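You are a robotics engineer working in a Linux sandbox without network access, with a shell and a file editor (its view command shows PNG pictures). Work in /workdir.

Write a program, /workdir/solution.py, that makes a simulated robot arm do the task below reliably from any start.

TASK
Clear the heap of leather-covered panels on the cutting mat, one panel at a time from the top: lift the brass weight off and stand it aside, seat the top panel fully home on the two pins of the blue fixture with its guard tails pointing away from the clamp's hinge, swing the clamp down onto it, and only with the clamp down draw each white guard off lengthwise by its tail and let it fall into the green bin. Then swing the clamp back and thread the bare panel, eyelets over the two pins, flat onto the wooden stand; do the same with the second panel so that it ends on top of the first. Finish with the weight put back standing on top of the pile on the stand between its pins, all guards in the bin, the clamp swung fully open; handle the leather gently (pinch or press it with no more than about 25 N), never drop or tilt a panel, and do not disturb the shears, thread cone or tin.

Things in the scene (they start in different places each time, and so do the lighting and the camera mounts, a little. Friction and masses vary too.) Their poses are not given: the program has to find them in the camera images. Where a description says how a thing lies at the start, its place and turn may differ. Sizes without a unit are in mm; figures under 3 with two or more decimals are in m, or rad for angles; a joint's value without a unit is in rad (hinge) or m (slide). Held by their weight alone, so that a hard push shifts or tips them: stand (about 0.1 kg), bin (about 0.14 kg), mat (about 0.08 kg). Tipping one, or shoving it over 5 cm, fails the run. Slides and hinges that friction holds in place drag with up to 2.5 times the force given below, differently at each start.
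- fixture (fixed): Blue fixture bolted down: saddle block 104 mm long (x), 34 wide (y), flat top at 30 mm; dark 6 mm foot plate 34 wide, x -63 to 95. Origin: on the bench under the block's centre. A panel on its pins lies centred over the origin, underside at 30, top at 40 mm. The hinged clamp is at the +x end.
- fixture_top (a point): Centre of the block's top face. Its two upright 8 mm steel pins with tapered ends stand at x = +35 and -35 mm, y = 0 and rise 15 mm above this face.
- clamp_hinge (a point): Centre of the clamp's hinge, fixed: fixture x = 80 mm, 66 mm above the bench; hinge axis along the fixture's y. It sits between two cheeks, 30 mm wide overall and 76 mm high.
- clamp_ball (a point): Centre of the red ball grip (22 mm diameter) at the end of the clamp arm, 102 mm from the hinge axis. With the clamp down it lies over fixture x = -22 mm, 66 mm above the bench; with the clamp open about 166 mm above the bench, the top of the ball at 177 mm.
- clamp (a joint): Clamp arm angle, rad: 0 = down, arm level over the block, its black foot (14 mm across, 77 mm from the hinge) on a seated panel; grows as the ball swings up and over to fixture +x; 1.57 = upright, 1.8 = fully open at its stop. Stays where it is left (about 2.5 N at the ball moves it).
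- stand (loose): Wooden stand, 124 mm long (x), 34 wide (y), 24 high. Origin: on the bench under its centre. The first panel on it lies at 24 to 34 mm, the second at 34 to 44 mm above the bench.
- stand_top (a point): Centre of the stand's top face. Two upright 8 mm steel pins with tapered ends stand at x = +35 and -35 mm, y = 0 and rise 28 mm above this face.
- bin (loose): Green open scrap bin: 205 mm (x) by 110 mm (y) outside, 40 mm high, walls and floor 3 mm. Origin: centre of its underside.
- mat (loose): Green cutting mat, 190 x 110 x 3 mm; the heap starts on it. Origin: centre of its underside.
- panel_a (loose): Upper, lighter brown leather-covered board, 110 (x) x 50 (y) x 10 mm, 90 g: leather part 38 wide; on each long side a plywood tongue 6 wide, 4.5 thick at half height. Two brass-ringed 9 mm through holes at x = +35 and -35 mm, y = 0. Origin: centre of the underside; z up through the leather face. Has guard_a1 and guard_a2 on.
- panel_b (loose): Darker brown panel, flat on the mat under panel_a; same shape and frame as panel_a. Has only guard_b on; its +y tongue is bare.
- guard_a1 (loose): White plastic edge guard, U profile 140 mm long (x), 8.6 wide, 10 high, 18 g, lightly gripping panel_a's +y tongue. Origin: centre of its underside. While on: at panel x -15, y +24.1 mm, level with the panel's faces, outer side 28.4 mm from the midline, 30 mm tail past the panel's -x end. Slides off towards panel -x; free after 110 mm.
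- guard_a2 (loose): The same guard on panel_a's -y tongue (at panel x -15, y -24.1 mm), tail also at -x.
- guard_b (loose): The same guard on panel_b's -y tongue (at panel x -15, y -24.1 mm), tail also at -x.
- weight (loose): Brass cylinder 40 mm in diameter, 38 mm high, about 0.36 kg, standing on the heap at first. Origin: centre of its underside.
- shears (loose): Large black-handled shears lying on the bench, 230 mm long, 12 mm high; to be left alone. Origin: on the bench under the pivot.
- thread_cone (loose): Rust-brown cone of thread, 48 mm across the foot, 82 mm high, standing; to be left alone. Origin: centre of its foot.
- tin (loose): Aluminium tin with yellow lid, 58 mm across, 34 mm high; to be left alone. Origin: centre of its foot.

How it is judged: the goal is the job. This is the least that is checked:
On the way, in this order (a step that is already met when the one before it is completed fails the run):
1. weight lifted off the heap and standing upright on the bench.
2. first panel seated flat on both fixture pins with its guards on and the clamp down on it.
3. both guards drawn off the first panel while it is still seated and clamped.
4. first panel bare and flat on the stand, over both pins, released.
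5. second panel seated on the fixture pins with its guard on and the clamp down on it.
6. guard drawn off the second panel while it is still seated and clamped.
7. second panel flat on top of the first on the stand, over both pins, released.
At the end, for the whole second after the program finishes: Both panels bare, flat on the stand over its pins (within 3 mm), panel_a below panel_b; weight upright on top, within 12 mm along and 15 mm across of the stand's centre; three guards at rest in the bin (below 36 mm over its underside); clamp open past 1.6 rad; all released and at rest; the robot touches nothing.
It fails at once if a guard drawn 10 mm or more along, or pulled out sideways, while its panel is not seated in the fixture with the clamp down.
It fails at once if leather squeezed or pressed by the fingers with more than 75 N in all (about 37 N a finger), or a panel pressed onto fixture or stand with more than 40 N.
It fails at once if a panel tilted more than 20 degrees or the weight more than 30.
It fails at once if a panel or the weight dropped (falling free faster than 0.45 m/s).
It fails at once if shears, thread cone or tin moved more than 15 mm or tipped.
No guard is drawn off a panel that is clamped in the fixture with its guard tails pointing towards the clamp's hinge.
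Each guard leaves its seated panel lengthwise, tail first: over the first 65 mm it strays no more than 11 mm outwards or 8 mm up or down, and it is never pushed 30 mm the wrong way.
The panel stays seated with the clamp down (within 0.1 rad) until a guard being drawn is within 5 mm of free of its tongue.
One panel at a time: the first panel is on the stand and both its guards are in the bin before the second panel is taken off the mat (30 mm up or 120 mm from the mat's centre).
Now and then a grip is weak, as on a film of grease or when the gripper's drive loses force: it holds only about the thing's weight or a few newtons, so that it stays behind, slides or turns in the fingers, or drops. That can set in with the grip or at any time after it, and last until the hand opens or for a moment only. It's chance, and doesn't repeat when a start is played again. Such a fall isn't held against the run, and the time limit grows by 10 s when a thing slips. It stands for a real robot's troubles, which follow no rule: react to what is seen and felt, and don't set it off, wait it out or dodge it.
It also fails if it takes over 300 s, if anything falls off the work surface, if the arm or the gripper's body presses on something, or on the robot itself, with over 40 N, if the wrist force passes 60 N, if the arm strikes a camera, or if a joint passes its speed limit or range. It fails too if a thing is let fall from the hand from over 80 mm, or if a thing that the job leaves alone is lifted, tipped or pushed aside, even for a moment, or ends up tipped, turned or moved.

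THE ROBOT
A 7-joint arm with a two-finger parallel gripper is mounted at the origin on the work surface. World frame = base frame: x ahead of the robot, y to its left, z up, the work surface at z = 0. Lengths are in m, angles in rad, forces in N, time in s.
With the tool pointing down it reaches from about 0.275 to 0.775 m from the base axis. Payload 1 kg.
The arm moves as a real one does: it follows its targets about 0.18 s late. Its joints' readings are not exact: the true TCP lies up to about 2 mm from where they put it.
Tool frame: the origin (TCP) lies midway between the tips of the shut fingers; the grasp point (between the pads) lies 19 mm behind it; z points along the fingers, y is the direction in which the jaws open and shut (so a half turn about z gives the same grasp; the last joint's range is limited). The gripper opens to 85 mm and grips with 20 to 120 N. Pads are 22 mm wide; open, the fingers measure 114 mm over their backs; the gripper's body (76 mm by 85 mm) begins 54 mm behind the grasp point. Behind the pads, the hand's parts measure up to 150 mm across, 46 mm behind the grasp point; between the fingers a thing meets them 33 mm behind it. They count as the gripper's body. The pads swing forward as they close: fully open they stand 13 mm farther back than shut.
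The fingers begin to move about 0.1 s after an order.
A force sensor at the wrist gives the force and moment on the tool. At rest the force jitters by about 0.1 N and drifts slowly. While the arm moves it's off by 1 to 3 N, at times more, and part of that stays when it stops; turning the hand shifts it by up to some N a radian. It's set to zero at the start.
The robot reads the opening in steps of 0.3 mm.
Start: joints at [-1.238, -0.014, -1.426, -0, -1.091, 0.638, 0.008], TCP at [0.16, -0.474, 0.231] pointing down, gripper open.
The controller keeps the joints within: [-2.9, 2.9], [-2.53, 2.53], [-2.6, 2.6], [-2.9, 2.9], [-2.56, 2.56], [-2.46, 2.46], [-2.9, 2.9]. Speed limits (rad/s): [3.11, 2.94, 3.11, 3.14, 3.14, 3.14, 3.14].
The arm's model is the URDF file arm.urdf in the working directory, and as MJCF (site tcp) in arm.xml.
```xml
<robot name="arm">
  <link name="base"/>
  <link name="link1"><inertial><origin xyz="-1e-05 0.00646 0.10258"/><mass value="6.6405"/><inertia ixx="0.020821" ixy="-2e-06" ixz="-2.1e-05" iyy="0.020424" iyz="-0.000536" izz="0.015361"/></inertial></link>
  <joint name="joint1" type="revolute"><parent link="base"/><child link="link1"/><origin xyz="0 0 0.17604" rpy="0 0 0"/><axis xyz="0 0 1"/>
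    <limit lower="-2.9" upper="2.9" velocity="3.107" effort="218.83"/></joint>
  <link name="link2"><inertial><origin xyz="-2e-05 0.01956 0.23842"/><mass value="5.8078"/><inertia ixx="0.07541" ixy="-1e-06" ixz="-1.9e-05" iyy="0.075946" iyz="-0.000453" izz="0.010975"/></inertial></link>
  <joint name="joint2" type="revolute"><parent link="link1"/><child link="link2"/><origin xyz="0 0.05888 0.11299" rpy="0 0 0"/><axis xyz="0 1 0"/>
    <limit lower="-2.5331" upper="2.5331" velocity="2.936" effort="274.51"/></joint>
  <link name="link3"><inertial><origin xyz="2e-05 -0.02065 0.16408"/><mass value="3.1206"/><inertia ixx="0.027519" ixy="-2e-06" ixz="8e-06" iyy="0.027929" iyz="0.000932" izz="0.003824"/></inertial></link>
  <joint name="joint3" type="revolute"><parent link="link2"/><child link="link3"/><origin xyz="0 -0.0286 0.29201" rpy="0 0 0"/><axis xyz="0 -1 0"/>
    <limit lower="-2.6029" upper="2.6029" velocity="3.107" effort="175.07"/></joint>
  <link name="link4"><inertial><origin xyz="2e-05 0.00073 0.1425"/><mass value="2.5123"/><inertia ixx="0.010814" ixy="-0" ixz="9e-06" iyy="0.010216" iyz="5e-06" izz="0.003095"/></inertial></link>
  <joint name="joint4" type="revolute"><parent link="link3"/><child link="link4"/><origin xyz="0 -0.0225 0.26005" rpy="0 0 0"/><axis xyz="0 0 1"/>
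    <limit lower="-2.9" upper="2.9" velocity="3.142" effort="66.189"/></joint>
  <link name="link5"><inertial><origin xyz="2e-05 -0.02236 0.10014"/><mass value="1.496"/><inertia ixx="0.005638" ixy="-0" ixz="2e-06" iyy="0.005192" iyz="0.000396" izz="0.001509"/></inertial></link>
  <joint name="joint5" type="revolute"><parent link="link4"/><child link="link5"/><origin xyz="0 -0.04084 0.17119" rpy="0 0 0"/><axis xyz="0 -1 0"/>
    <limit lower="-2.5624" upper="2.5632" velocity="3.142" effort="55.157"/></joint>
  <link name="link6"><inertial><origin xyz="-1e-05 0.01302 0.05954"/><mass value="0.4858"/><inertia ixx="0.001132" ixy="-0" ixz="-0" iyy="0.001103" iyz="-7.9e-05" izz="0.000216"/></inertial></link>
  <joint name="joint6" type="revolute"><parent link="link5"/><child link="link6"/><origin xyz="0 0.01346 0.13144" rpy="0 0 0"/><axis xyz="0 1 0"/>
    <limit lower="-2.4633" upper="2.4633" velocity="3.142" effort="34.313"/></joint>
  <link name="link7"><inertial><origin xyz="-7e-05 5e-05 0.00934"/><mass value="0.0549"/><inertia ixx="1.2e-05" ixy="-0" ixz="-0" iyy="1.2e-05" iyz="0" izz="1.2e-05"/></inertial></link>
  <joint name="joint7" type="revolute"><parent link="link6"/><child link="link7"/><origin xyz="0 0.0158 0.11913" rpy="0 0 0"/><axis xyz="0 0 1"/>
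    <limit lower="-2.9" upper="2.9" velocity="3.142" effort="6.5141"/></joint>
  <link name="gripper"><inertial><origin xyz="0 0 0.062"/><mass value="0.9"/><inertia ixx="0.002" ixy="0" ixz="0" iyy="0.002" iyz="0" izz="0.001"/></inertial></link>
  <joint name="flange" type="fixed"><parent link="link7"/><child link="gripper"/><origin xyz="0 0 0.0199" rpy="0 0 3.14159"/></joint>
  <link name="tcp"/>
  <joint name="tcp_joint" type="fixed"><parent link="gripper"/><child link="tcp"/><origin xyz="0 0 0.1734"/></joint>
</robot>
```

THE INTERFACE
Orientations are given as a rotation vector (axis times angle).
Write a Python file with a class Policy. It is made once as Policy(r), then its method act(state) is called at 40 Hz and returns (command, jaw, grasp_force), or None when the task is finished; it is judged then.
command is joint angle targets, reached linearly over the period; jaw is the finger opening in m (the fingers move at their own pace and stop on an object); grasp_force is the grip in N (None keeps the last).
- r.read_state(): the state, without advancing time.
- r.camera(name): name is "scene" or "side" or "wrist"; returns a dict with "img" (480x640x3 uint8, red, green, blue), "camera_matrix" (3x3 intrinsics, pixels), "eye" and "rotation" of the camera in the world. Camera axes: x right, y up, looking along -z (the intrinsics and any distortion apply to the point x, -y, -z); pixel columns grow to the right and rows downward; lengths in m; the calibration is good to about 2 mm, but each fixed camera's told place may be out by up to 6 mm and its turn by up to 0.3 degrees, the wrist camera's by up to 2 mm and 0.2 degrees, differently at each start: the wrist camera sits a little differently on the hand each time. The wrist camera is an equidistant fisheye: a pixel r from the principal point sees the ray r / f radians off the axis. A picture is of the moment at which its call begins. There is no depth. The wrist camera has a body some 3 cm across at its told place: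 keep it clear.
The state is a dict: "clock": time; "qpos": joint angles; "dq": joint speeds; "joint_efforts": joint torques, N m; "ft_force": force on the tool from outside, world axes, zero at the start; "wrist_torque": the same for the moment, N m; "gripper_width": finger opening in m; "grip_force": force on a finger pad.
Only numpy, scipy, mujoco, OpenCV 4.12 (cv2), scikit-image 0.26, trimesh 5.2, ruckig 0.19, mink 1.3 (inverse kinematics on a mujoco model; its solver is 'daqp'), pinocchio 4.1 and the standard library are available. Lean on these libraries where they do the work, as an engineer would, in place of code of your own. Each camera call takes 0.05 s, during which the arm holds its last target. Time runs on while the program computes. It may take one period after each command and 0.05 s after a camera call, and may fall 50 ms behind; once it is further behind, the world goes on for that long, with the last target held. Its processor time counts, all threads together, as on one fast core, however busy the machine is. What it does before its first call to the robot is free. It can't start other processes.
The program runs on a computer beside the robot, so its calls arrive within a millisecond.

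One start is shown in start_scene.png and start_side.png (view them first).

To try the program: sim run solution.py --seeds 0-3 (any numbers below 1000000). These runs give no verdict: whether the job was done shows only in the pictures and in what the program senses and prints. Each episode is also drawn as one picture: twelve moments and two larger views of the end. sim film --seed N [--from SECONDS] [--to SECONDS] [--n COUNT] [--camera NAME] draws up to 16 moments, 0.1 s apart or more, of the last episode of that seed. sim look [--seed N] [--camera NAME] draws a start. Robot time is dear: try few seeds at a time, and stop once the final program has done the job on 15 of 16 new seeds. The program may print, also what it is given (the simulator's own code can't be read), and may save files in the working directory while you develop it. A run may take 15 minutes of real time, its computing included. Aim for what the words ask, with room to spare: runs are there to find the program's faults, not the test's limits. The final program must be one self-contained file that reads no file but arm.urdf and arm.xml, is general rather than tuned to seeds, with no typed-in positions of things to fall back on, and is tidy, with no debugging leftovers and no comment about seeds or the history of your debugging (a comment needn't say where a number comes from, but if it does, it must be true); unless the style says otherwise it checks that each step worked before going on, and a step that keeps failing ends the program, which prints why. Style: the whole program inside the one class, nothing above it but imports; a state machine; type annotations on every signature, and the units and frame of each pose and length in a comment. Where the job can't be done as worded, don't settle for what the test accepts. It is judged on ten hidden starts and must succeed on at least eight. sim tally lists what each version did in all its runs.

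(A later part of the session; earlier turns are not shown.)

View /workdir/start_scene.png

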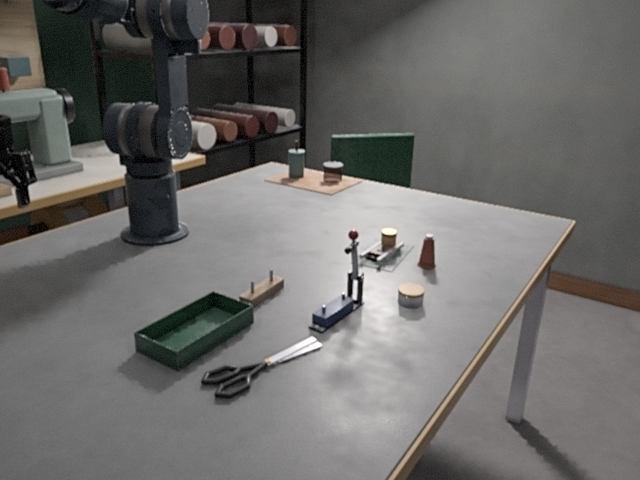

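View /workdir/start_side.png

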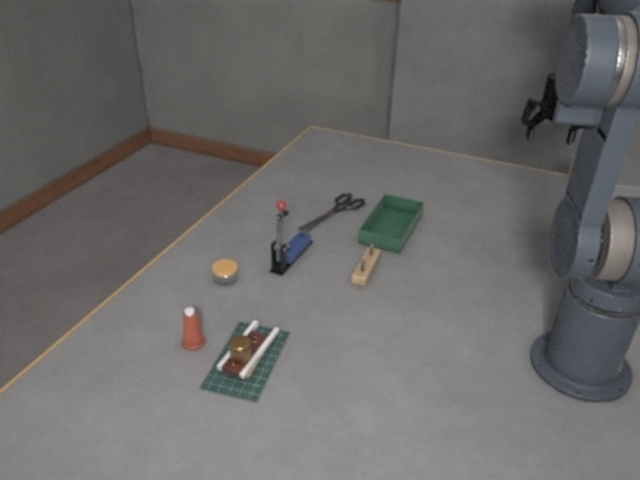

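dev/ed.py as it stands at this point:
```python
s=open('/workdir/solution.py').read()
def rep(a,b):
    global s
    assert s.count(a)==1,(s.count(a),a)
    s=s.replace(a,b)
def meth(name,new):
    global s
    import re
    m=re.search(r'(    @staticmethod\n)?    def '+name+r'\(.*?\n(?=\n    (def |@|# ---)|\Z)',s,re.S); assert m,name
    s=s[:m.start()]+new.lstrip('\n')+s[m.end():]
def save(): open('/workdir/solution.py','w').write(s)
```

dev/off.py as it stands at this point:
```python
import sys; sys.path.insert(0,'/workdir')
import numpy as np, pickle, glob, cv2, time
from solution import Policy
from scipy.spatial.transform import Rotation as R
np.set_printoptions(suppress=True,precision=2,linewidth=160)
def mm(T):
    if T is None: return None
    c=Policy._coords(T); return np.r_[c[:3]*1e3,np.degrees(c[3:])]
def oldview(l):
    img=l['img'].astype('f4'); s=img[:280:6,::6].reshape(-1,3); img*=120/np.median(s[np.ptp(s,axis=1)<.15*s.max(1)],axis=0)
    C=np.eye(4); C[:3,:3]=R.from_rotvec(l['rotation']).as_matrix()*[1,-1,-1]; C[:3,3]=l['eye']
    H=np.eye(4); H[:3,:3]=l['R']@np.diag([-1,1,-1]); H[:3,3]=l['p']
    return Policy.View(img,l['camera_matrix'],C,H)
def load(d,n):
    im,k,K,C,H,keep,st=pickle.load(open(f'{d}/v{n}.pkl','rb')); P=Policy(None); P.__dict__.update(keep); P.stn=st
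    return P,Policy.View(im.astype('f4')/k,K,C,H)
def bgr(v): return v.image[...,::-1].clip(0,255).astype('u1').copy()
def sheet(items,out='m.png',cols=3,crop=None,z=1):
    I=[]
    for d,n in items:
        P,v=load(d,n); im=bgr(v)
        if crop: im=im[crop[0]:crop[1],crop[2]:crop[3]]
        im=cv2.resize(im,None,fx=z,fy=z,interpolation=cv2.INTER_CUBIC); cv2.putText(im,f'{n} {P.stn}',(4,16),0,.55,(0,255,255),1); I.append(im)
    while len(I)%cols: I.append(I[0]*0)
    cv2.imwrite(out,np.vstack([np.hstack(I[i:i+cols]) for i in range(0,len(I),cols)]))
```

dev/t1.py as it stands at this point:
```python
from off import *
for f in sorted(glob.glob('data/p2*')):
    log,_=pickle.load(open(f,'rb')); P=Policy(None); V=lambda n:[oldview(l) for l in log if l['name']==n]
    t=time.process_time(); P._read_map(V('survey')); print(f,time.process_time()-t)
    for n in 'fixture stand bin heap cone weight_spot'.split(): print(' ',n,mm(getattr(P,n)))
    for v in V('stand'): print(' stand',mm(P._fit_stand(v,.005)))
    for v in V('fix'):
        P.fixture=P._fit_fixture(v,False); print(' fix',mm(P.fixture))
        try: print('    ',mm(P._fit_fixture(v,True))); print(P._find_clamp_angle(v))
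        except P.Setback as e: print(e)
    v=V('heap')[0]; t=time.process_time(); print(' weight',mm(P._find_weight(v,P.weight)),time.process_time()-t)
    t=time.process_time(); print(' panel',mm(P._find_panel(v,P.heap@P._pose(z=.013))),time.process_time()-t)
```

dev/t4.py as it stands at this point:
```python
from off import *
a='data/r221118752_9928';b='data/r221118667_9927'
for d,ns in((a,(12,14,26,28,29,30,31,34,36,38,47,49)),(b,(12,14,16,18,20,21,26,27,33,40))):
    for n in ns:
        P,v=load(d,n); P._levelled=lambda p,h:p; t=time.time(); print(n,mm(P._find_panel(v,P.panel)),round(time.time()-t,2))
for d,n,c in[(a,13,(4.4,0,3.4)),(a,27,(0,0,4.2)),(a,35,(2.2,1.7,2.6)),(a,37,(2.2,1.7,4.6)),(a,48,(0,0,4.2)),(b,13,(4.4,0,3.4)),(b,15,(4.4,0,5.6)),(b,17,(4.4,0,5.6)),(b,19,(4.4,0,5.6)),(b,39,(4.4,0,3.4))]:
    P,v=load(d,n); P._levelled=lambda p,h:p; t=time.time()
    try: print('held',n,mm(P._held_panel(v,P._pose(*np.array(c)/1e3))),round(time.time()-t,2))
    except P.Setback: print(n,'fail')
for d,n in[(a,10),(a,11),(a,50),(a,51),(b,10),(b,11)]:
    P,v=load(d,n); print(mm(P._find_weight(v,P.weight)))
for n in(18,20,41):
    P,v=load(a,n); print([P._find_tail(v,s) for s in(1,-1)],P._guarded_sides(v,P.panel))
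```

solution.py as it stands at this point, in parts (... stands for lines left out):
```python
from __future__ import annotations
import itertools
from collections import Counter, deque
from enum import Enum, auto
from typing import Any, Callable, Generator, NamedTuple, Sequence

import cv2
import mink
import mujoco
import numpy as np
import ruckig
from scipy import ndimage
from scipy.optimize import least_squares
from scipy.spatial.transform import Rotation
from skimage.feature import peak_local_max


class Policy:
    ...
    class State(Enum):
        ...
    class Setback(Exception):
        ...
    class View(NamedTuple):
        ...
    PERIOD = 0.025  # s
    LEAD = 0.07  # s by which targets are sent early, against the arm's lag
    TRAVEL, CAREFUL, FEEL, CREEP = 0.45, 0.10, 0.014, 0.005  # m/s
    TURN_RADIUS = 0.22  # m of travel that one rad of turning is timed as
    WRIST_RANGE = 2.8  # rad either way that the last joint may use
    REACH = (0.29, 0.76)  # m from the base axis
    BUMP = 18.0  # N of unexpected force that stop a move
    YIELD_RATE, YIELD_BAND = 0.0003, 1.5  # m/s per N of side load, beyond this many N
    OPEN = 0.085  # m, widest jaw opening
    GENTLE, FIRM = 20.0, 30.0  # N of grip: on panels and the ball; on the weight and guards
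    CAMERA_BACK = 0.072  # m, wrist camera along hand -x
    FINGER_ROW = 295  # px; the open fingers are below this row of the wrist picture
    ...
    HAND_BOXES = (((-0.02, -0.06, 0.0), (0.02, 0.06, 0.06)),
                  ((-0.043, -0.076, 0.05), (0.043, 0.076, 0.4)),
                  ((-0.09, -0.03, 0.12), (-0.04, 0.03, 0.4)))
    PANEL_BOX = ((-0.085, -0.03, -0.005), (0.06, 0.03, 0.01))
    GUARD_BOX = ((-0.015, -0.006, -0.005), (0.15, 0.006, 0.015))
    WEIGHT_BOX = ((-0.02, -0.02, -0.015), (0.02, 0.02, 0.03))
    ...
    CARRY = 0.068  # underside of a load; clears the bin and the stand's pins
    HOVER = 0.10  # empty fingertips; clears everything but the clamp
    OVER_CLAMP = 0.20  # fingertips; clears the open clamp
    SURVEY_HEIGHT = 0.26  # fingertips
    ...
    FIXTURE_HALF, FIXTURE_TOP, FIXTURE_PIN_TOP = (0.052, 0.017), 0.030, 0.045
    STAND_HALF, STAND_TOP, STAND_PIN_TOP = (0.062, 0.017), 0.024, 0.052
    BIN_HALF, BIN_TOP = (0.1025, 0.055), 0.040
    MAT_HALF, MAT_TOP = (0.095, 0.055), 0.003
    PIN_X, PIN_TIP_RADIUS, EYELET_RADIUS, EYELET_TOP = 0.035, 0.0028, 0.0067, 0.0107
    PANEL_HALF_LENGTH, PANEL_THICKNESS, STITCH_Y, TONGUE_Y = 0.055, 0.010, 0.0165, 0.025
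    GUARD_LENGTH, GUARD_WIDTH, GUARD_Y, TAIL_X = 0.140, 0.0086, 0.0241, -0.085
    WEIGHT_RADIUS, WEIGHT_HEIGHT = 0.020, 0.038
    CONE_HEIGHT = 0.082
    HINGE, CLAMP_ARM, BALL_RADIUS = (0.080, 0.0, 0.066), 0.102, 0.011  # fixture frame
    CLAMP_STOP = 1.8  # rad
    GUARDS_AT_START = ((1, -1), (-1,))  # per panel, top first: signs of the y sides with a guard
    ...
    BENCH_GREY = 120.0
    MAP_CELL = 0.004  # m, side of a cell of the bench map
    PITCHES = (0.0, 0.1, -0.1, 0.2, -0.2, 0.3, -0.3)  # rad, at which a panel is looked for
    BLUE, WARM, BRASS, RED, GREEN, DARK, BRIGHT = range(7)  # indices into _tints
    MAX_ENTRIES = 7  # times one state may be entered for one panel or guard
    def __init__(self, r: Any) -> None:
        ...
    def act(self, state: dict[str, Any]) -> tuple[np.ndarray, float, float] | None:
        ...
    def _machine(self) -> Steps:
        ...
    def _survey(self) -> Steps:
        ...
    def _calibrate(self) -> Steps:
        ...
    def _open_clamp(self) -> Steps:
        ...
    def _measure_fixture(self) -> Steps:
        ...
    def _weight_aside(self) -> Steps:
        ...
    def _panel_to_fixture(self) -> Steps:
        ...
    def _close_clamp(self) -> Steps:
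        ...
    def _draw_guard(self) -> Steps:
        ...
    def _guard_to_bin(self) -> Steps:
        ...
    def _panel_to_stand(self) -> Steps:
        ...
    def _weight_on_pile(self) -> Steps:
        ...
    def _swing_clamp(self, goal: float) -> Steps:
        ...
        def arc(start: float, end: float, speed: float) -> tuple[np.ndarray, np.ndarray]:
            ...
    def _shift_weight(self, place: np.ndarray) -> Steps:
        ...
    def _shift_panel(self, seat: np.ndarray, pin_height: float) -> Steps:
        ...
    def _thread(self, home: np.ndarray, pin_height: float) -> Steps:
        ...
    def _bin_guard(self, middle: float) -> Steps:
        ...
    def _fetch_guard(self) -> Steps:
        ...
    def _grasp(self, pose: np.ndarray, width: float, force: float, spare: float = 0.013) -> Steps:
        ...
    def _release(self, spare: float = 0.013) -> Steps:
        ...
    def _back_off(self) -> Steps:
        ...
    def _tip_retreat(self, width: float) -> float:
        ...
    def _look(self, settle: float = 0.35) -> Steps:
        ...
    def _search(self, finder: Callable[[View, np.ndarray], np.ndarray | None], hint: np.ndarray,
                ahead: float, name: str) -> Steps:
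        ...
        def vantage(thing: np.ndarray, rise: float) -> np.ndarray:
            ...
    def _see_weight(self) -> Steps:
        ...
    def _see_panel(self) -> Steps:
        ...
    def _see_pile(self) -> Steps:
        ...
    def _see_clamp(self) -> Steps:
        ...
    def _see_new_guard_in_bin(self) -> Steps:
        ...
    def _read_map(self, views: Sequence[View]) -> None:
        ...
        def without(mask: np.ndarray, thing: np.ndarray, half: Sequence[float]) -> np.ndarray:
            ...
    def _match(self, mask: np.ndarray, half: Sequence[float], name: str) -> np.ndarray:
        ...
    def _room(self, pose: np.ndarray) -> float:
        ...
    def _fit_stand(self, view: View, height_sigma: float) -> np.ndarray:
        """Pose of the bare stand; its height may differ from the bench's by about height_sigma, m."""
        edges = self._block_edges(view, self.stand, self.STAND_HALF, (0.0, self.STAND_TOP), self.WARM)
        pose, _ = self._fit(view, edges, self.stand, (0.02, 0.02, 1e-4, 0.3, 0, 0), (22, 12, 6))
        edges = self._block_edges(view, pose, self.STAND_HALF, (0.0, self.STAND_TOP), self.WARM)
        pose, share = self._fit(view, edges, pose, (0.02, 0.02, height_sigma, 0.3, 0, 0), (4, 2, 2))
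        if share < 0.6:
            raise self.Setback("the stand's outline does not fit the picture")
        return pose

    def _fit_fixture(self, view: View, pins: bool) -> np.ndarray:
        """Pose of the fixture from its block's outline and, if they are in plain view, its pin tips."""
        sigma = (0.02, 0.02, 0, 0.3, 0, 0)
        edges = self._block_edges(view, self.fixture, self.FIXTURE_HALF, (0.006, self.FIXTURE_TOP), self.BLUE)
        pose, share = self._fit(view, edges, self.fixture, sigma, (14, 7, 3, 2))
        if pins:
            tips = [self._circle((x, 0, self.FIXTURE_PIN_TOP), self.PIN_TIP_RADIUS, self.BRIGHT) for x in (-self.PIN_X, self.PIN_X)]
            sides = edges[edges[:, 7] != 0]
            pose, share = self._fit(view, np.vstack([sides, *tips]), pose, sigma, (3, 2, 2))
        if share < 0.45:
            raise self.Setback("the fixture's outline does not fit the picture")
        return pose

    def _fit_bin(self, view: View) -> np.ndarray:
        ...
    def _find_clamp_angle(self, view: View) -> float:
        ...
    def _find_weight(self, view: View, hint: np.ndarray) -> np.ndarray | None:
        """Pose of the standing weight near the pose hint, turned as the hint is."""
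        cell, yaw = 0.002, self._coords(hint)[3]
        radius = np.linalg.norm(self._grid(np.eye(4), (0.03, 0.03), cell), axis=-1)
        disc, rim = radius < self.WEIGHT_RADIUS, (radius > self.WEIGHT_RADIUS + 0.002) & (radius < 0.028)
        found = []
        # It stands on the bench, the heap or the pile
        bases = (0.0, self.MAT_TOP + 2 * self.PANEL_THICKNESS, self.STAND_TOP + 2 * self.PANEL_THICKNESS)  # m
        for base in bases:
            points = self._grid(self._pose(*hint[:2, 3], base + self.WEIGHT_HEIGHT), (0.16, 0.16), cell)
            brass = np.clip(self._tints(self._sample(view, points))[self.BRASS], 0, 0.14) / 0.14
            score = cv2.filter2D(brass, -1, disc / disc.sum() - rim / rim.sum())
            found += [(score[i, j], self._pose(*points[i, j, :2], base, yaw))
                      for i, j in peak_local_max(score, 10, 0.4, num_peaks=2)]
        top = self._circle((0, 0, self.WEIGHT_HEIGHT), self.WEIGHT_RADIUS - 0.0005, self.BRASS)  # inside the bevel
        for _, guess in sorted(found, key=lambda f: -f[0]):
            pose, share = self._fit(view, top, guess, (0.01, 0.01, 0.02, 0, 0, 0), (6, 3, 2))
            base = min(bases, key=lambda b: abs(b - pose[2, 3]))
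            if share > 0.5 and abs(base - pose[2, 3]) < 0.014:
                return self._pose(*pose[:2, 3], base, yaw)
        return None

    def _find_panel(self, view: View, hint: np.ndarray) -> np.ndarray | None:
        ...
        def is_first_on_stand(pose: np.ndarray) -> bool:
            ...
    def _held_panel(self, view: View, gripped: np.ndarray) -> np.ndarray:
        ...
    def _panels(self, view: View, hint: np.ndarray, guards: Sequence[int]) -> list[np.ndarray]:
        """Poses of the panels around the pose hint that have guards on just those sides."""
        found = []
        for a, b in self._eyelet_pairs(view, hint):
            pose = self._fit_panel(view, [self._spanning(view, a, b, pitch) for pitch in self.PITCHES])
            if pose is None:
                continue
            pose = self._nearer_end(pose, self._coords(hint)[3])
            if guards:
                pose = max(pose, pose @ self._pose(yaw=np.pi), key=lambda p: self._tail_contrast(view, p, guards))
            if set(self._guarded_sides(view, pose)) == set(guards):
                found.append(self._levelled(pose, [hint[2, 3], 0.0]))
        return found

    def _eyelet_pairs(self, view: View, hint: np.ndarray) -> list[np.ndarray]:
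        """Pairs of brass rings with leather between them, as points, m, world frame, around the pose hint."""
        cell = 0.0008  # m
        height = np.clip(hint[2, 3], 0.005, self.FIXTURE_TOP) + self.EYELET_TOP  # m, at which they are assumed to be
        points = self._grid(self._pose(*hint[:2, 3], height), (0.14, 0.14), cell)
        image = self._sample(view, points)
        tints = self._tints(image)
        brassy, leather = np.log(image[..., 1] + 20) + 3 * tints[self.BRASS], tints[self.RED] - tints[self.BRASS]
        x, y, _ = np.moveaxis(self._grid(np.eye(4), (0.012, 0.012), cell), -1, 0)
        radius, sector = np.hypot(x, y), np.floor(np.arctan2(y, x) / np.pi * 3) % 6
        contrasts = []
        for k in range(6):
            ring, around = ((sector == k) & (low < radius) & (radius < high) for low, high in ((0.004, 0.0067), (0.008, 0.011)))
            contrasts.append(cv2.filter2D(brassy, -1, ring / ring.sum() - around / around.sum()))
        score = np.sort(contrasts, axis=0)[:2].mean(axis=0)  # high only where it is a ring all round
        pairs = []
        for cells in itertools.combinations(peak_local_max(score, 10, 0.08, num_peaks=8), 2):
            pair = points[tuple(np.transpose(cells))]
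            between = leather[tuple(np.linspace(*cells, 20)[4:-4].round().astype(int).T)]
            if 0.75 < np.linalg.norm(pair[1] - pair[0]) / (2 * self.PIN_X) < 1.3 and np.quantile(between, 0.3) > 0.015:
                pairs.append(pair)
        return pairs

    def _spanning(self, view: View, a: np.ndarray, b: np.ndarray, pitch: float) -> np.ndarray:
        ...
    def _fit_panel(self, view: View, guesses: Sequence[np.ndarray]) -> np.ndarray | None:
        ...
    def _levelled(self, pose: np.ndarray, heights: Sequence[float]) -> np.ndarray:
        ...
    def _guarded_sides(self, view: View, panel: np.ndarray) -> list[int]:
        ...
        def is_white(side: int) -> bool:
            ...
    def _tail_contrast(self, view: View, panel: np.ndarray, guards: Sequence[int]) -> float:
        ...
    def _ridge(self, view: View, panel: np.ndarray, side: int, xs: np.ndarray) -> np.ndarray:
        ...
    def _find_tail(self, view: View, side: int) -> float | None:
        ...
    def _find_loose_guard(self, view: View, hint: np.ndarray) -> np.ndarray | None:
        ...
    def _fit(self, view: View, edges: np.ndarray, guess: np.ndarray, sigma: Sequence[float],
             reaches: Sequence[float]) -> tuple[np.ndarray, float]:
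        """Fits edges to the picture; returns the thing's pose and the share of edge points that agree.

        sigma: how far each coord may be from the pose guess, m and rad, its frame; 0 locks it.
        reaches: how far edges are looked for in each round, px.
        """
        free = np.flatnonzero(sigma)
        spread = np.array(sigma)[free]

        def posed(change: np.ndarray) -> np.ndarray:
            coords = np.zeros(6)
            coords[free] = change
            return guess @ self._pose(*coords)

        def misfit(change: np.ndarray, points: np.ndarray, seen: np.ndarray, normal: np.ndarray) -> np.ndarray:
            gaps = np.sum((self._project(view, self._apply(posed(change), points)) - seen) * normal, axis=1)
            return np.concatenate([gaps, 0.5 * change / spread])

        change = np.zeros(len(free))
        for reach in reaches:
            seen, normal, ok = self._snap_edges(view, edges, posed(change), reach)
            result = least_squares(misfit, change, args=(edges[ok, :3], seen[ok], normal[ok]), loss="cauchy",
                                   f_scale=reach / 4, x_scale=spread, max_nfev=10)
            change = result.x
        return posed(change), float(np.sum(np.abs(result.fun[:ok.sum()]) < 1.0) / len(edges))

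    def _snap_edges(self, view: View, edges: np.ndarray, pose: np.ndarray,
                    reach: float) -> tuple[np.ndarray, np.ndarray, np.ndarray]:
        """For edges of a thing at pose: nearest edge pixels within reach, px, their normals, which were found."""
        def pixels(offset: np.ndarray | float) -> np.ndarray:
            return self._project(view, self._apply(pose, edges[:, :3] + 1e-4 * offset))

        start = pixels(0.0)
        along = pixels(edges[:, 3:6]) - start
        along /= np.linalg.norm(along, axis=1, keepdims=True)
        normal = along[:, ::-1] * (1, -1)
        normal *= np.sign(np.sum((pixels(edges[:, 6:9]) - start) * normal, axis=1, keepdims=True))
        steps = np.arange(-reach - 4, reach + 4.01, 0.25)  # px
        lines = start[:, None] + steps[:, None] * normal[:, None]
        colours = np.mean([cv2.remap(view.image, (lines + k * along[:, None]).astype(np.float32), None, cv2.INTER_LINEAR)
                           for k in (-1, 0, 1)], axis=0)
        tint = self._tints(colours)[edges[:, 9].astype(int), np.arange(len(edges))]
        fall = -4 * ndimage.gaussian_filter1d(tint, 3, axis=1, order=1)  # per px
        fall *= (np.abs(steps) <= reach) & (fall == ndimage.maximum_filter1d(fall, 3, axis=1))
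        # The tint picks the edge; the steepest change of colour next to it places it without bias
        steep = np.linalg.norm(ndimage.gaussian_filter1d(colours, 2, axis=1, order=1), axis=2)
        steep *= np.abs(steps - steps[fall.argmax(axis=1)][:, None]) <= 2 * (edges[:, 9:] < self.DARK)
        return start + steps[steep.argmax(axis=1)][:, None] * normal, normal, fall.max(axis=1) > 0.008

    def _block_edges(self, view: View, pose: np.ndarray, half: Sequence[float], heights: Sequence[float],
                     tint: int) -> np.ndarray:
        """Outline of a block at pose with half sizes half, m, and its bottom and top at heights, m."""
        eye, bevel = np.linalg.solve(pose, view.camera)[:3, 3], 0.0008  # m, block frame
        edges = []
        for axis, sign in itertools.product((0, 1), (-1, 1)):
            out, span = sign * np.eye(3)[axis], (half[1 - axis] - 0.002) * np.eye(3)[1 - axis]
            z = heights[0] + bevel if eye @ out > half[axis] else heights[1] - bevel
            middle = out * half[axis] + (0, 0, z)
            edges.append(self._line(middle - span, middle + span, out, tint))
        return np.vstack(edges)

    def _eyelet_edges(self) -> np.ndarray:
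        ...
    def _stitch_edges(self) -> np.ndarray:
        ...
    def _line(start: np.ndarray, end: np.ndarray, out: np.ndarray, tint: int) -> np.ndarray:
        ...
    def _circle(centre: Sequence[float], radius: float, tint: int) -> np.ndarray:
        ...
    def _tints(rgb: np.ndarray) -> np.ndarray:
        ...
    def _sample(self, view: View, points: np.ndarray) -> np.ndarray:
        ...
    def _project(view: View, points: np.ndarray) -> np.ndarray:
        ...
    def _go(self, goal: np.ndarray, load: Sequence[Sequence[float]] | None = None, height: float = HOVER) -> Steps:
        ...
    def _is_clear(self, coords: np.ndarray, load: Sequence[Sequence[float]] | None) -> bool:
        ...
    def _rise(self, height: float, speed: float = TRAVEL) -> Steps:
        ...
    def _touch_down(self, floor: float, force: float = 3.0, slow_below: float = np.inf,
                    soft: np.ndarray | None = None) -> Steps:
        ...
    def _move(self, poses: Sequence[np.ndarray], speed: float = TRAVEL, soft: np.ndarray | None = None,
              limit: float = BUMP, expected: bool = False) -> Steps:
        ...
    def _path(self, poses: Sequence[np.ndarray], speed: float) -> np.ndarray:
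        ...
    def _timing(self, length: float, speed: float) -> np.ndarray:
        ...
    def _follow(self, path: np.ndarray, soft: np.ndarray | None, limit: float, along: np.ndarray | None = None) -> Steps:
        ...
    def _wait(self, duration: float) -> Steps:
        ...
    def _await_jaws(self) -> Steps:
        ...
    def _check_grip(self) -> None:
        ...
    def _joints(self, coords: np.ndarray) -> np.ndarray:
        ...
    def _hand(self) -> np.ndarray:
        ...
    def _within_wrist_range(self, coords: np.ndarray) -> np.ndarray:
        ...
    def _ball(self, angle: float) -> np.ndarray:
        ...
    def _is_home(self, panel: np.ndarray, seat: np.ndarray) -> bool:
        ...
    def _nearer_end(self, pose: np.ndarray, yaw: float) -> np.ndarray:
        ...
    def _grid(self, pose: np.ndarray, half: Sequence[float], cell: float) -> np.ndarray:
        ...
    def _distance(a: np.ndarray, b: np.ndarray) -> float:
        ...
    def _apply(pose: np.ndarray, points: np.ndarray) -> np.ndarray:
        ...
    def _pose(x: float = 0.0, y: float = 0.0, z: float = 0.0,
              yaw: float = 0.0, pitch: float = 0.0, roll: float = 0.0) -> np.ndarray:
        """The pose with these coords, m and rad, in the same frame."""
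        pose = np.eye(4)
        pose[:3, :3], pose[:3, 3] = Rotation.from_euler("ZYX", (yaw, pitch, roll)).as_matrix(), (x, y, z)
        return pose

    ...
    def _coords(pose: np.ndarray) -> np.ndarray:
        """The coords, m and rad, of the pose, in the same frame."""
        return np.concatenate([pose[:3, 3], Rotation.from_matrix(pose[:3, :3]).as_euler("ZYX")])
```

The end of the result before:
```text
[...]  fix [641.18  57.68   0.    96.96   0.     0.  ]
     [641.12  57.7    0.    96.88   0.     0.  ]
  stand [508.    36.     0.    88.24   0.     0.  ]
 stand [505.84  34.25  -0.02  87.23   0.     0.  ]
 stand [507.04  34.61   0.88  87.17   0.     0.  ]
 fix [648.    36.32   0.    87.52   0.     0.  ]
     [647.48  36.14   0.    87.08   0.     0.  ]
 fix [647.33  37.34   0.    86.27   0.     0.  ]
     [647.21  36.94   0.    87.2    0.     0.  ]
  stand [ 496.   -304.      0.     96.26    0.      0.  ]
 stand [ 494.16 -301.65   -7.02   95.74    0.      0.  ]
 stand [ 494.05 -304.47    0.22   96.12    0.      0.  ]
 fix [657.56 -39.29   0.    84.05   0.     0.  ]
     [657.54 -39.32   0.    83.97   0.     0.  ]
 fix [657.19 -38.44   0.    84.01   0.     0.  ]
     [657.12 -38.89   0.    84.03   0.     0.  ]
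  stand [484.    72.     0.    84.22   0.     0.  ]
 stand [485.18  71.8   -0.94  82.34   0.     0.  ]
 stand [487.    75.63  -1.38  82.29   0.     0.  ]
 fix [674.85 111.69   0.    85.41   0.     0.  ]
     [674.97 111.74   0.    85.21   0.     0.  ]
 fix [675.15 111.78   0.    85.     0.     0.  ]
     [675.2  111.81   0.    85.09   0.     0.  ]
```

```bash
cd /workdir/dev; python - <<'E'
from ed import *
rep("""        pose[:3, :3], pose[:3, 3] = Rotation.from_euler("ZYX", (yaw, pitch, roll)).as_matrix(), (x, y, z)
""","""        pose[:3, :3], pose[:3, 3] = pinocchio.rpy.rpyToMatrix(float(roll), float(pitch), float(yaw)), (x, y, z)
""")
rep("""Rotation.from_matrix(pose[:3, :3]).as_euler("ZYX")])""","""pinocchio.rpy.matrixToRpy(pose[:3, :3].copy())[::-1]])""")
rep("import ruckig\n","import pinocchio\nimport ruckig\n")
save()
E
cd ..; cat > dev/t6.py <<'E'
from off import *
import solution
log,_=pickle.load(open('data/p2_657_-37.pkl','rb')); P=Policy(None); V=lambda n:[oldview(l) for l in log if l['name']==n]
P._read_map(V('survey')); v=V('stand')[0]; f=P._snap_edges
def g(view,E,T,reach):
    seen,nm,ok=f(view,E,T,reach); uv=P._project(v,P._apply(T,E[:,:3])); print(reach,mm(T),np.median(((seen-uv)*nm).sum(1).reshape(4,-1),1),ok.reshape(4,-1).mean(1)); return seen,nm,ok
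P._snap_edges=g; P._fit_stand(v,.005)
pl=solution.peak_local_max
def spy(score,*a,**k):
    r=pl(score,*a,**k); print('  peaks',[round(float(score[tuple(p)]),2) for p in r]); return r
solution.peak_local_max=spy
a='data/r221118752_9928';b='data/r221118667_9927'
for d,ns in((a,(12,14,26,28,29,30,31,34,36,38,47,49)),(b,(12,14,16,18,20,21,26,27,33,40))):
    for n in ns:
        P,v=load(d,n); t=time.time(); P._find_panel(v,P.panel); print(n,round(time.time()-t,2),end='')
E
python dev/t6.py
```

```text
22 [ 496.   -304.      0.     96.26   -0.      0.  ] [ 1.12 -1.25 -2.63  1.25] [1. 1. 1. 1.]
12 [ 494.91 -304.74   -0.32   95.84   -0.      0.  ] [ 0.    0.   -1.   -0.88] [1. 1. 1. 1.]
6 [ 494.92 -304.74   -0.32   95.87   -0.      0.  ] [ 0.    0.   -1.   -0.87] [1. 1. 1. 1.]
4 [ 494.93 -304.72   -0.37   96.     -0.      0.  ] [ 0.    0.   -1.   -0.87] [1. 1. 1. 1.]
2 [ 494.87 -304.7    -0.62   96.11   -0.      0.  ] [-4.    0.   -0.75 -0.87] [0.39 1.   1.   1.  ]
2 [ 494.75 -304.59   -0.83   96.29   -0.      0.  ] [-4.5  0.  -0.5 -1. ] [0.14 1.   1.   1.  ]
  peaks [0.53, 0.52, 0.28, 0.26, 0.23, 0.19, 0.18, 0.18]
12 1.18  peaks [0.5, 0.38, 0.23, 0.18, 0.18, 0.17, 0.16, 0.15]
14 0.14  peaks [0.51, 0.46, 0.34, 0.19, 0.19, 0.16, 0.16, 0.16]
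26 0.36  peaks [0.36, 0.31, 0.17, 0.14, 0.14, 0.13, 0.11, 0.11]
28 0.55  peaks [0.64, 0.57, 0.24, 0.19, 0.18, 0.17, 0.17, 0.16]
29 0.83  peaks [0.51, 0.48, 0.24, 0.21, 0.2, 0.19, 0.18, 0.18]
30 1.23  peaks [0.65, 0.56, 0.23, 0.21, 0.19, 0.18, 0.17, 0.17]
31 0.57  peaks [0.65, 0.58, 0.24, 0.2, 0.17, 0.17, 0.16, 0.15]
34 0.8  peaks [0.54, 0.52, 0.5, 0.22, 0.19, 0.18, 0.18, 0.18]
36 0.25  peaks [0.54, 0.51, 0.46, 0.22, 0.2, 0.19, 0.19, 0.18]
38 0.15  peaks [0.5, 0.49, 0.47, 0.24, 0.23, 0.22, 0.21, 0.2]
47 0.18  peaks [0.46, 0.42, 0.31, 0.18, 0.17, 0.16, 0.15, 0.15]
49 1.24  peaks [0.56, 0.39, 0.26, 0.25, 0.23, 0.18, 0.17, 0.16]
12 0.27  peaks [0.41, 0.34, 0.23, 0.2, 0.16, 0.16, 0.15, 0.15]
14 0.31  peaks [0.44, 0.29, 0.23, 0.2, 0.2, 0.16, 0.16, 0.15]
16 0.32  peaks [0.41, 0.34, 0.24, 0.2, 0.18, 0.18, 0.17, 0.15]
18 0.33  peaks [0.39, 0.29, 0.24, 0.2, 0.18, 0.18, 0.15, 0.15]
20 0.18  peaks [0.26, 0.23, 0.22, 0.22, 0.17, 0.17, 0.15, 0.15]
21 0.17  peaks [0.37, 0.33, 0.22, 0.2, 0.19, 0.17, 0.11, 0.11]
26 1.24  peaks [0.3, 0.3, 0.23, 0.22, 0.22, 0.2, 0.2, 0.18]
27 0.3  peaks [0.31, 0.3, 0.29, 0.23, 0.16, 0.15, 0.14, 0.12]
33 0.47  peaks [0.38, 0.37, 0.24, 0.22, 0.19, 0.16, 0.16, 0.15]
40 0.28
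```

```bash
cd /workdir/dev; python - <<'E'
from ed import *
rep("""        fall *= (np.abs(steps) <= reach) & (fall""","""        slack = 2.0 * (edges[:, 9:] < self.DARK)  # px by which a hue spreads past its edge
        fall *= (np.abs(steps) <= reach + slack) & (fall""")
rep("<= 2 * (edges[:, 9:] < self.DARK)","<= slack")
rep("np.arange(-reach - 4, reach + 4.01, 0.25)","np.arange(-reach - 6, reach + 6.01, 0.25)")
rep("middle = out * half[axis] + (0, 0, z)","middle = out * (half[axis] - bevel / 2) + (0, 0, z)")
rep("peak_local_max(score, 10, 0.08, num_peaks=8)","peak_local_max(score, 10, 0.12, 0.4, num_peaks=6)")
rep("""        found = []
        for a, b in self._eyelet_pairs(view, hint):
            pose = self._fit_panel(view, [self._spanning(view, a, b, pitch) for pitch in self.PITCHES])
            if pose is None:
                continue
""","""        found, taken = [], set()
        for a, b in self._eyelet_pairs(view, hint):
            if taken & {tuple(a), tuple(b)}:
                continue
            pose = self._fit_panel(view, [self._spanning(view, a, b, pitch) for pitch in self.PITCHES])
            if pose is None:
                continue
            taken |= {tuple(a), tuple(b)}
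""")
rep("""        if share < 0.6:
            raise self.Setback("the stand's""","""        if share < 0.78:  # more than three sides
            raise self.Setback("the stand's""")
save()
E
cd ..; python dev/t6.py | head -6; python dev/t4.py | head -22; python dev/t1.py | grep -A1 -E "stand \[|fix \[|Setb"|grep -v -e bin -e '^--'
```

```text
22 [ 496.   -304.      0.     96.26   -0.      0.  ] [ 1.75 -0.5  -2.    2.  ] [1. 1. 1. 1.]
12 [ 494.97 -304.89    0.28   95.84   -0.      0.  ] [ 0.25  0.25 -0.5  -0.25] [1. 1. 1. 1.]
6 [ 494.97 -304.89    0.31   95.85   -0.      0.  ] [ 0.25  0.25 -0.5  -0.25] [1. 1. 1. 1.]
4 [ 494.99 -304.91    0.55   95.9    -0.      0.  ] [ 0.25  0.25 -0.5  -0.38] [1. 1. 1. 1.]
2 [ 495.02 -304.94    0.87   95.94   -0.      0.  ] [ 0.    0.   -0.5  -0.38] [1. 1. 1. 1.]
2 [ 494.99 -304.96    0.88   96.     -0.      0.  ] [ 0.    0.   -0.5  -0.38] [1. 1. 1. 1.]
12 [507.86 315.63  14.6  108.     0.04  -0.  ] 0.15
14 [657.37 -40.19  31.85  84.18   0.58  -0.  ] 0.14
26 [657.49 -40.12  31.34  83.93   0.24  -0.  ] 0.14
28 None 0.1
29 [507.45 315.46   4.06 105.03  -0.29   0.  ] 0.15
30 [506.84 316.47   1.66 104.84  -7.52   0.  ] 0.16
31 [507.43 315.56   3.56 105.01  -0.8   -0.  ] 0.13
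34 [507.45 315.58   3.59 105.01  -0.75   0.  ] 0.16
36 [657.42 -38.78  30.81  84.17  -0.49   0.  ] 0.15
38 [657.21 -39.43  31.22  84.42  -0.08   0.  ] 0.13
47 [657.02 -39.99  31.37  84.14   0.09  -0.  ] 0.15
49 [ 494.65 -305.8    34.5    96.03   -0.65    0.  ] 0.14
12 [435.99 272.28  13.97  91.95   0.18  -0.  ] 0.15
14 [641.3   56.99  30.83  97.     0.24  -0.  ] 0.14
16 [641.11  56.52  30.69  96.68   0.21  -0.  ] 0.14
18 [641.08  57.57  30.79  96.76  -0.02   0.  ] 0.14
20 [641.15  54.56  45.87  96.57   0.09  -0.  ] 0.16
21 [641.2   54.94  46.44  96.56  -0.05   0.  ] 0.18
26 None 0.75
27 [641.94  55.98  42.78  97.81  -3.97   0.  ] 0.15
33 [639.    55.68  42.45  93.57  -6.14  -0.52] 0.25
40 [641.12  56.84  30.8   96.87   0.31  -0.  ] 0.15
  stand [504.     8.     0.    88.24  -0.     0.  ]
 stand [503.64   7.44   1.33  88.01  -0.     0.  ]
 stand [502.45   7.87   1.68  88.06  -0.     0.  ]
 fix [641.09  56.57   0.    96.68  -0.     0.  ]
     [641.12  57.32   0.    96.72  -0.     0.  ]
 fix [640.87  57.09   0.    96.66  -0.     0.  ]
     [640.91  57.69   0.    96.88  -0.     0.  ]
  stand [508.    36.     0.    88.24  -0.     0.  ]
 stand [505.81  33.65   2.14  87.29  -0.     0.  ]
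 stand [506.83  34.89   2.57  87.13  -0.     0.  ]
 fix [647.77  36.58   0.    87.26  -0.     0.  ]
     [647.55  36.12   0.    87.29  -0.     0.  ]
 fix [647.59  36.77   0.    87.42  -0.     0.  ]
     [647.27  36.94   0.    87.32  -0.     0.  ]
  stand [ 496.   -304.      0.     96.26   -0.      0.  ]
 stand [ 494.99 -304.95    0.87   96.02   -0.      0.  ]
 stand [ 493.75 -304.21    1.68   96.01   -0.      0.  ]
 fix [657.31 -40.03   0.    84.13  -0.     0.  ]
     [657.44 -39.34   0.    84.1   -0.     0.  ]
 fix [656.95 -39.1    0.    84.27  -0.     0.  ]
     [656.99 -38.89   0.    84.3   -0.     0.  ]
  stand [484.    72.     0.    84.22  -0.     0.  ]
 stand [485.37  71.43   0.65  82.35  -0.     0.  ]
Traceback (most recent call last):
  File "/workdir/dev/t1.py", line 6, in <module>
    for v in V('stand'): print(' stand',mm(P._fit_stand(v,.005)))
                                           ~~~~~~~~~~~~^^^^^^^^
  File "/workdir/solution.py", line 616, in _fit_stand
    raise self.Setback("the stand's outline does not fit the picture")
solution.Policy.Setback: the stand's outline does not fit the picture
```

```bash
cd /workdir; cat > dev/t6.py <<'E'
from off import *
P,v=load('data/r221118752_9928',28); f=P._fit
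def g(*a):
    r=f(*a); print('   fit',len(a[1]),mm(r[0]),round(r[1],2)); return r
P._fit=g; print(P._eyelet_pairs(v,P.panel),mm(P._find_panel(v,P.panel)))
log,_=pickle.load(open('data/p2_671_110.pkl','rb')); P=Policy(None); V=lambda n:[oldview(l) for l in log if l['name']==n]
P._read_map(V('survey')); v=V('stand')[1]; f=P._snap_edges
def g(view,E,T,reach):
    seen,nm,ok=f(view,E,T,reach); uv=P._project(v,P._apply(T,E[:,:3])); e=((seen-uv)*nm).sum(1).reshape(4,-1); print(reach,mm(T),np.median(e,1),ok.reshape(4,-1).mean(1)); 
    if reach==2: print(e[:2])
    return seen,nm,ok
P._snap_edges=g
cv2.imwrite('m.png',cv2.resize(bgr(v)[70:330,280:400],None,fx=4,fy=4,interpolation=cv2.INTER_CUBIC))
P._fit_stand(v,.005)
E
python dev/t6.py
```

View /workdir/m.png

```text
[] None
22 [484.    72.     0.    84.22  -0.     0.  ] [-6.25  7.5   5.25 -3.38] [1.   0.93 0.96 0.96]
12 [486.7   75.99   0.21  82.38  -0.     0.  ] [ 0.25 -0.25  1.    0.5 ] [1. 1. 1. 1.]
6 [486.84  75.9    0.16  82.31  -0.     0.  ] [0.25 0.   0.75 0.75] [1. 1. 1. 1.]
4 [486.85  75.88   0.14  82.33  -0.     0.  ] [0.25 0.   0.75 0.75] [1. 1. 1. 1.]
2 [486.84  75.89   0.47  82.34  -0.     0.  ] [0.   0.   0.62 0.75] [1. 1. 1. 1.]
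[[-1.25 -1.5  -1.25 -1.25 -1.   -1.   -1.   -1.   -1.   -0.5  -0.25  0.    0.    0.    0.25  0.    0.    0.25  0.25  0.    0.    0.    0.25  0.25  0.25  0.25
   0.25 -0.5 ]
 [-0.25 -0.25 -0.25 -0.25 -0.25 -0.25 -0.25 -0.25 -0.25  0.    0.   -0.25  0.    0.    0.    0.    0.    0.    0.    0.    0.    0.    0.    0.    0.    0.
   0.   -0.5 ]]
2 [487.04  75.84   0.5   82.32  -0.     0.  ] [0.   0.   0.25 1.25] [1. 1. 1. 1.]
[[-1.25 -1.5  -1.5  -1.25 -1.25 -1.   -1.   -1.   -1.   -0.75 -0.25 -0.25  0.    0.    0.25  0.    0.    0.    0.25  0.    0.    0.    0.    0.    0.25  0.25
   0.25 -0.5 ]
 [-0.5   0.    0.    0.   -0.25 -0.25 -0.25 -0.25 -0.25 -0.25  0.    0.    0.    0.    0.    0.    0.    0.    0.    0.    0.    0.    0.    0.    0.    0.
   0.   -0.25]]
Traceback (most recent call last):
  File "/workdir/dev/t6.py", line 14, in <module>
    P._fit_stand(v,.005)
    ~~~~~~~~~~~~^^^^^^^^
  File "/workdir/solution.py", line 616, in _fit_stand
    raise self.Setback("the stand's outline does not fit the picture")
solution.Policy.Setback: the stand's outline does not fit the picture
```

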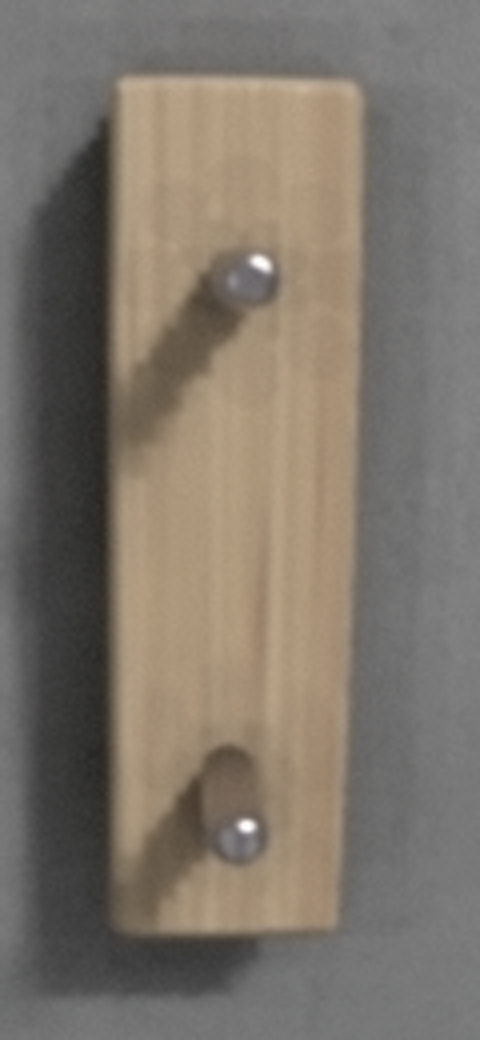

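```bash
cd /workdir/dev; python - <<'E'
from ed import *
rep("peak_local_max(score, 10, 0.12, 0.4, num_peaks=6)","peak_local_max(score, 10, 0.12, num_peaks=7)")
rep("np.sort(contrasts, axis=0)[:2].mean(axis=0)  # high only where it is a ring all round","np.sort(contrasts, axis=0)[1:3].mean(axis=0)  # high for a ring, even if a pin hides part of it")
rep("< 1.0) / len(edges))","< 0.3 + reaches[-1] / 2) / len(edges))")
rep("(4, 2, 2))","(4, 4))")
rep("(14, 7, 3, 2))","(14, 7, 4))")
rep("sigma, (3, 2, 2))","sigma, (3, 3, 3))")
rep("""        found, taken = [], set()
        for a, b in self._eyelet_pairs(view, hint):
            if taken & {tuple(a), tuple(b)}:
                continue
            pose = self._fit_panel(view, [self._spanning(view, a, b, pitch) for pitch in self.PITCHES])
            if pose is None:
                continue
            taken |= {tuple(a), tuple(b)}
""","""        candidates = [[self._spanning(view, a, b, pitch) for pitch in self.PITCHES] for a, b in self._eyelet_pairs(view, hint)]
        fitted, found = [], []
        for guesses in (*candidates, [hint]):
            if any(self._distance(guesses[0], other) < 0.04 for other in fitted):
                continue
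            pose = self._fit_panel(view, guesses)
            if pose is None:
                continue
            fitted.append(pose)
""")
save()
E
cd ..; python dev/t4.py | head -22; python dev/t1.py | grep -A1 -E "stand \[|fix \[|Setb"|grep -v -e bin -e '^--'
```

```text
12 [507.86 315.63  14.6  108.     0.06  -0.  ] 0.13
14 [657.37 -40.15  31.76  84.18   0.59  -0.  ] 0.14
26 [657.49 -40.12  31.34  83.93   0.24  -0.  ] 0.13
28 [ 494.31 -304.67   24.26   96.16   -1.06    0.  ] 0.11
29 [507.45 315.46   4.06 105.03  -0.29   0.  ] 0.12
30 [506.84 316.5    1.68 104.83  -7.69  -0.  ] 0.14
31 [507.43 315.56   3.57 105.01  -0.82   0.  ] 0.13
34 [507.45 315.58   3.59 105.01  -0.75   0.  ] 0.14
36 [657.41 -38.79  30.83  84.18  -0.51   0.  ] 0.14
38 [657.21 -39.43  31.22  84.42  -0.08   0.  ] 0.13
47 [657.02 -40.03  31.46  84.15   0.11  -0.  ] 0.14
49 [ 494.65 -305.82   34.55   96.01   -0.6    -0.  ] 0.13
12 [435.99 272.29  13.92  91.95   0.14  -0.  ] 0.13
14 [641.3   56.99  30.81  96.99   0.25  -0.  ] 0.14
16 [641.12  56.44  30.88  96.68   0.37  -0.  ] 0.15
18 [641.08  57.57  30.79  96.76  -0.02   0.  ] 0.15
20 [641.15  54.56  45.87  96.57   0.09  -0.  ] 0.14
21 [641.2   54.94  46.44  96.56  -0.05   0.  ] 0.16
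26 [640.92  54.14  43.45  96.57  -0.41  -0.05] 0.97
27 [641.93  55.94  42.83  97.7   -3.75   0.  ] 0.14
33 [639.01  55.74  42.51  93.32  -6.75  -0.61] 0.19
40 [641.12  56.84  30.8   96.87   0.31  -0.  ] 0.15
  stand [504.     8.     0.    88.24  -0.     0.  ]
 stand [503.66   7.46   1.26  88.01  -0.     0.  ]
 stand [502.46   7.87   1.67  88.04  -0.     0.  ]
 fix [641.13  56.61   0.    96.67  -0.     0.  ]
     [641.11  57.33   0.    96.71  -0.     0.  ]
 fix [640.87  57.32   0.    96.58  -0.     0.  ]
     [640.93  57.71   0.    96.81  -0.     0.  ]
  stand [508.    36.     0.    88.24  -0.     0.  ]
 stand [505.92  33.65   2.18  87.27  -0.     0.  ]
 stand [506.93  34.91   2.63  87.16  -0.     0.  ]
 fix [647.75  36.35   0.    87.18  -0.     0.  ]
     [647.56  36.12   0.    87.26  -0.     0.  ]
 fix [647.55  36.95   0.    87.23  -0.     0.  ]
     [647.28  36.93   0.    87.33  -0.     0.  ]
  stand [ 496.   -304.      0.     96.26   -0.      0.  ]
 stand [ 495.   -304.96    0.82   95.93   -0.      0.  ]
 stand [ 493.72 -304.23    1.59   95.94   -0.      0.  ]
 fix [657.4  -39.89   0.    84.07  -0.     0.  ]
     [657.49 -39.36   0.    83.98  -0.     0.  ]
 fix [657.   -39.23   0.    84.17  -0.     0.  ]
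     [657.02 -38.87   0.    84.28  -0.     0.  ]
  stand [484.    72.     0.    84.22  -0.     0.  ]
 stand [485.26  71.43   0.7   82.23  -0.     0.  ]
 stand [486.84  75.9    0.48  82.34  -0.     0.  ]
 fix [674.91 111.65   0.    85.28  -0.     0.  ]
     [674.98 111.73   0.    85.21  -0.     0.  ]
 fix [674.76 111.98   0.    85.79  -0.     0.  ]
     [675.11 111.76   0.    85.27  -0.     0.  ]
```

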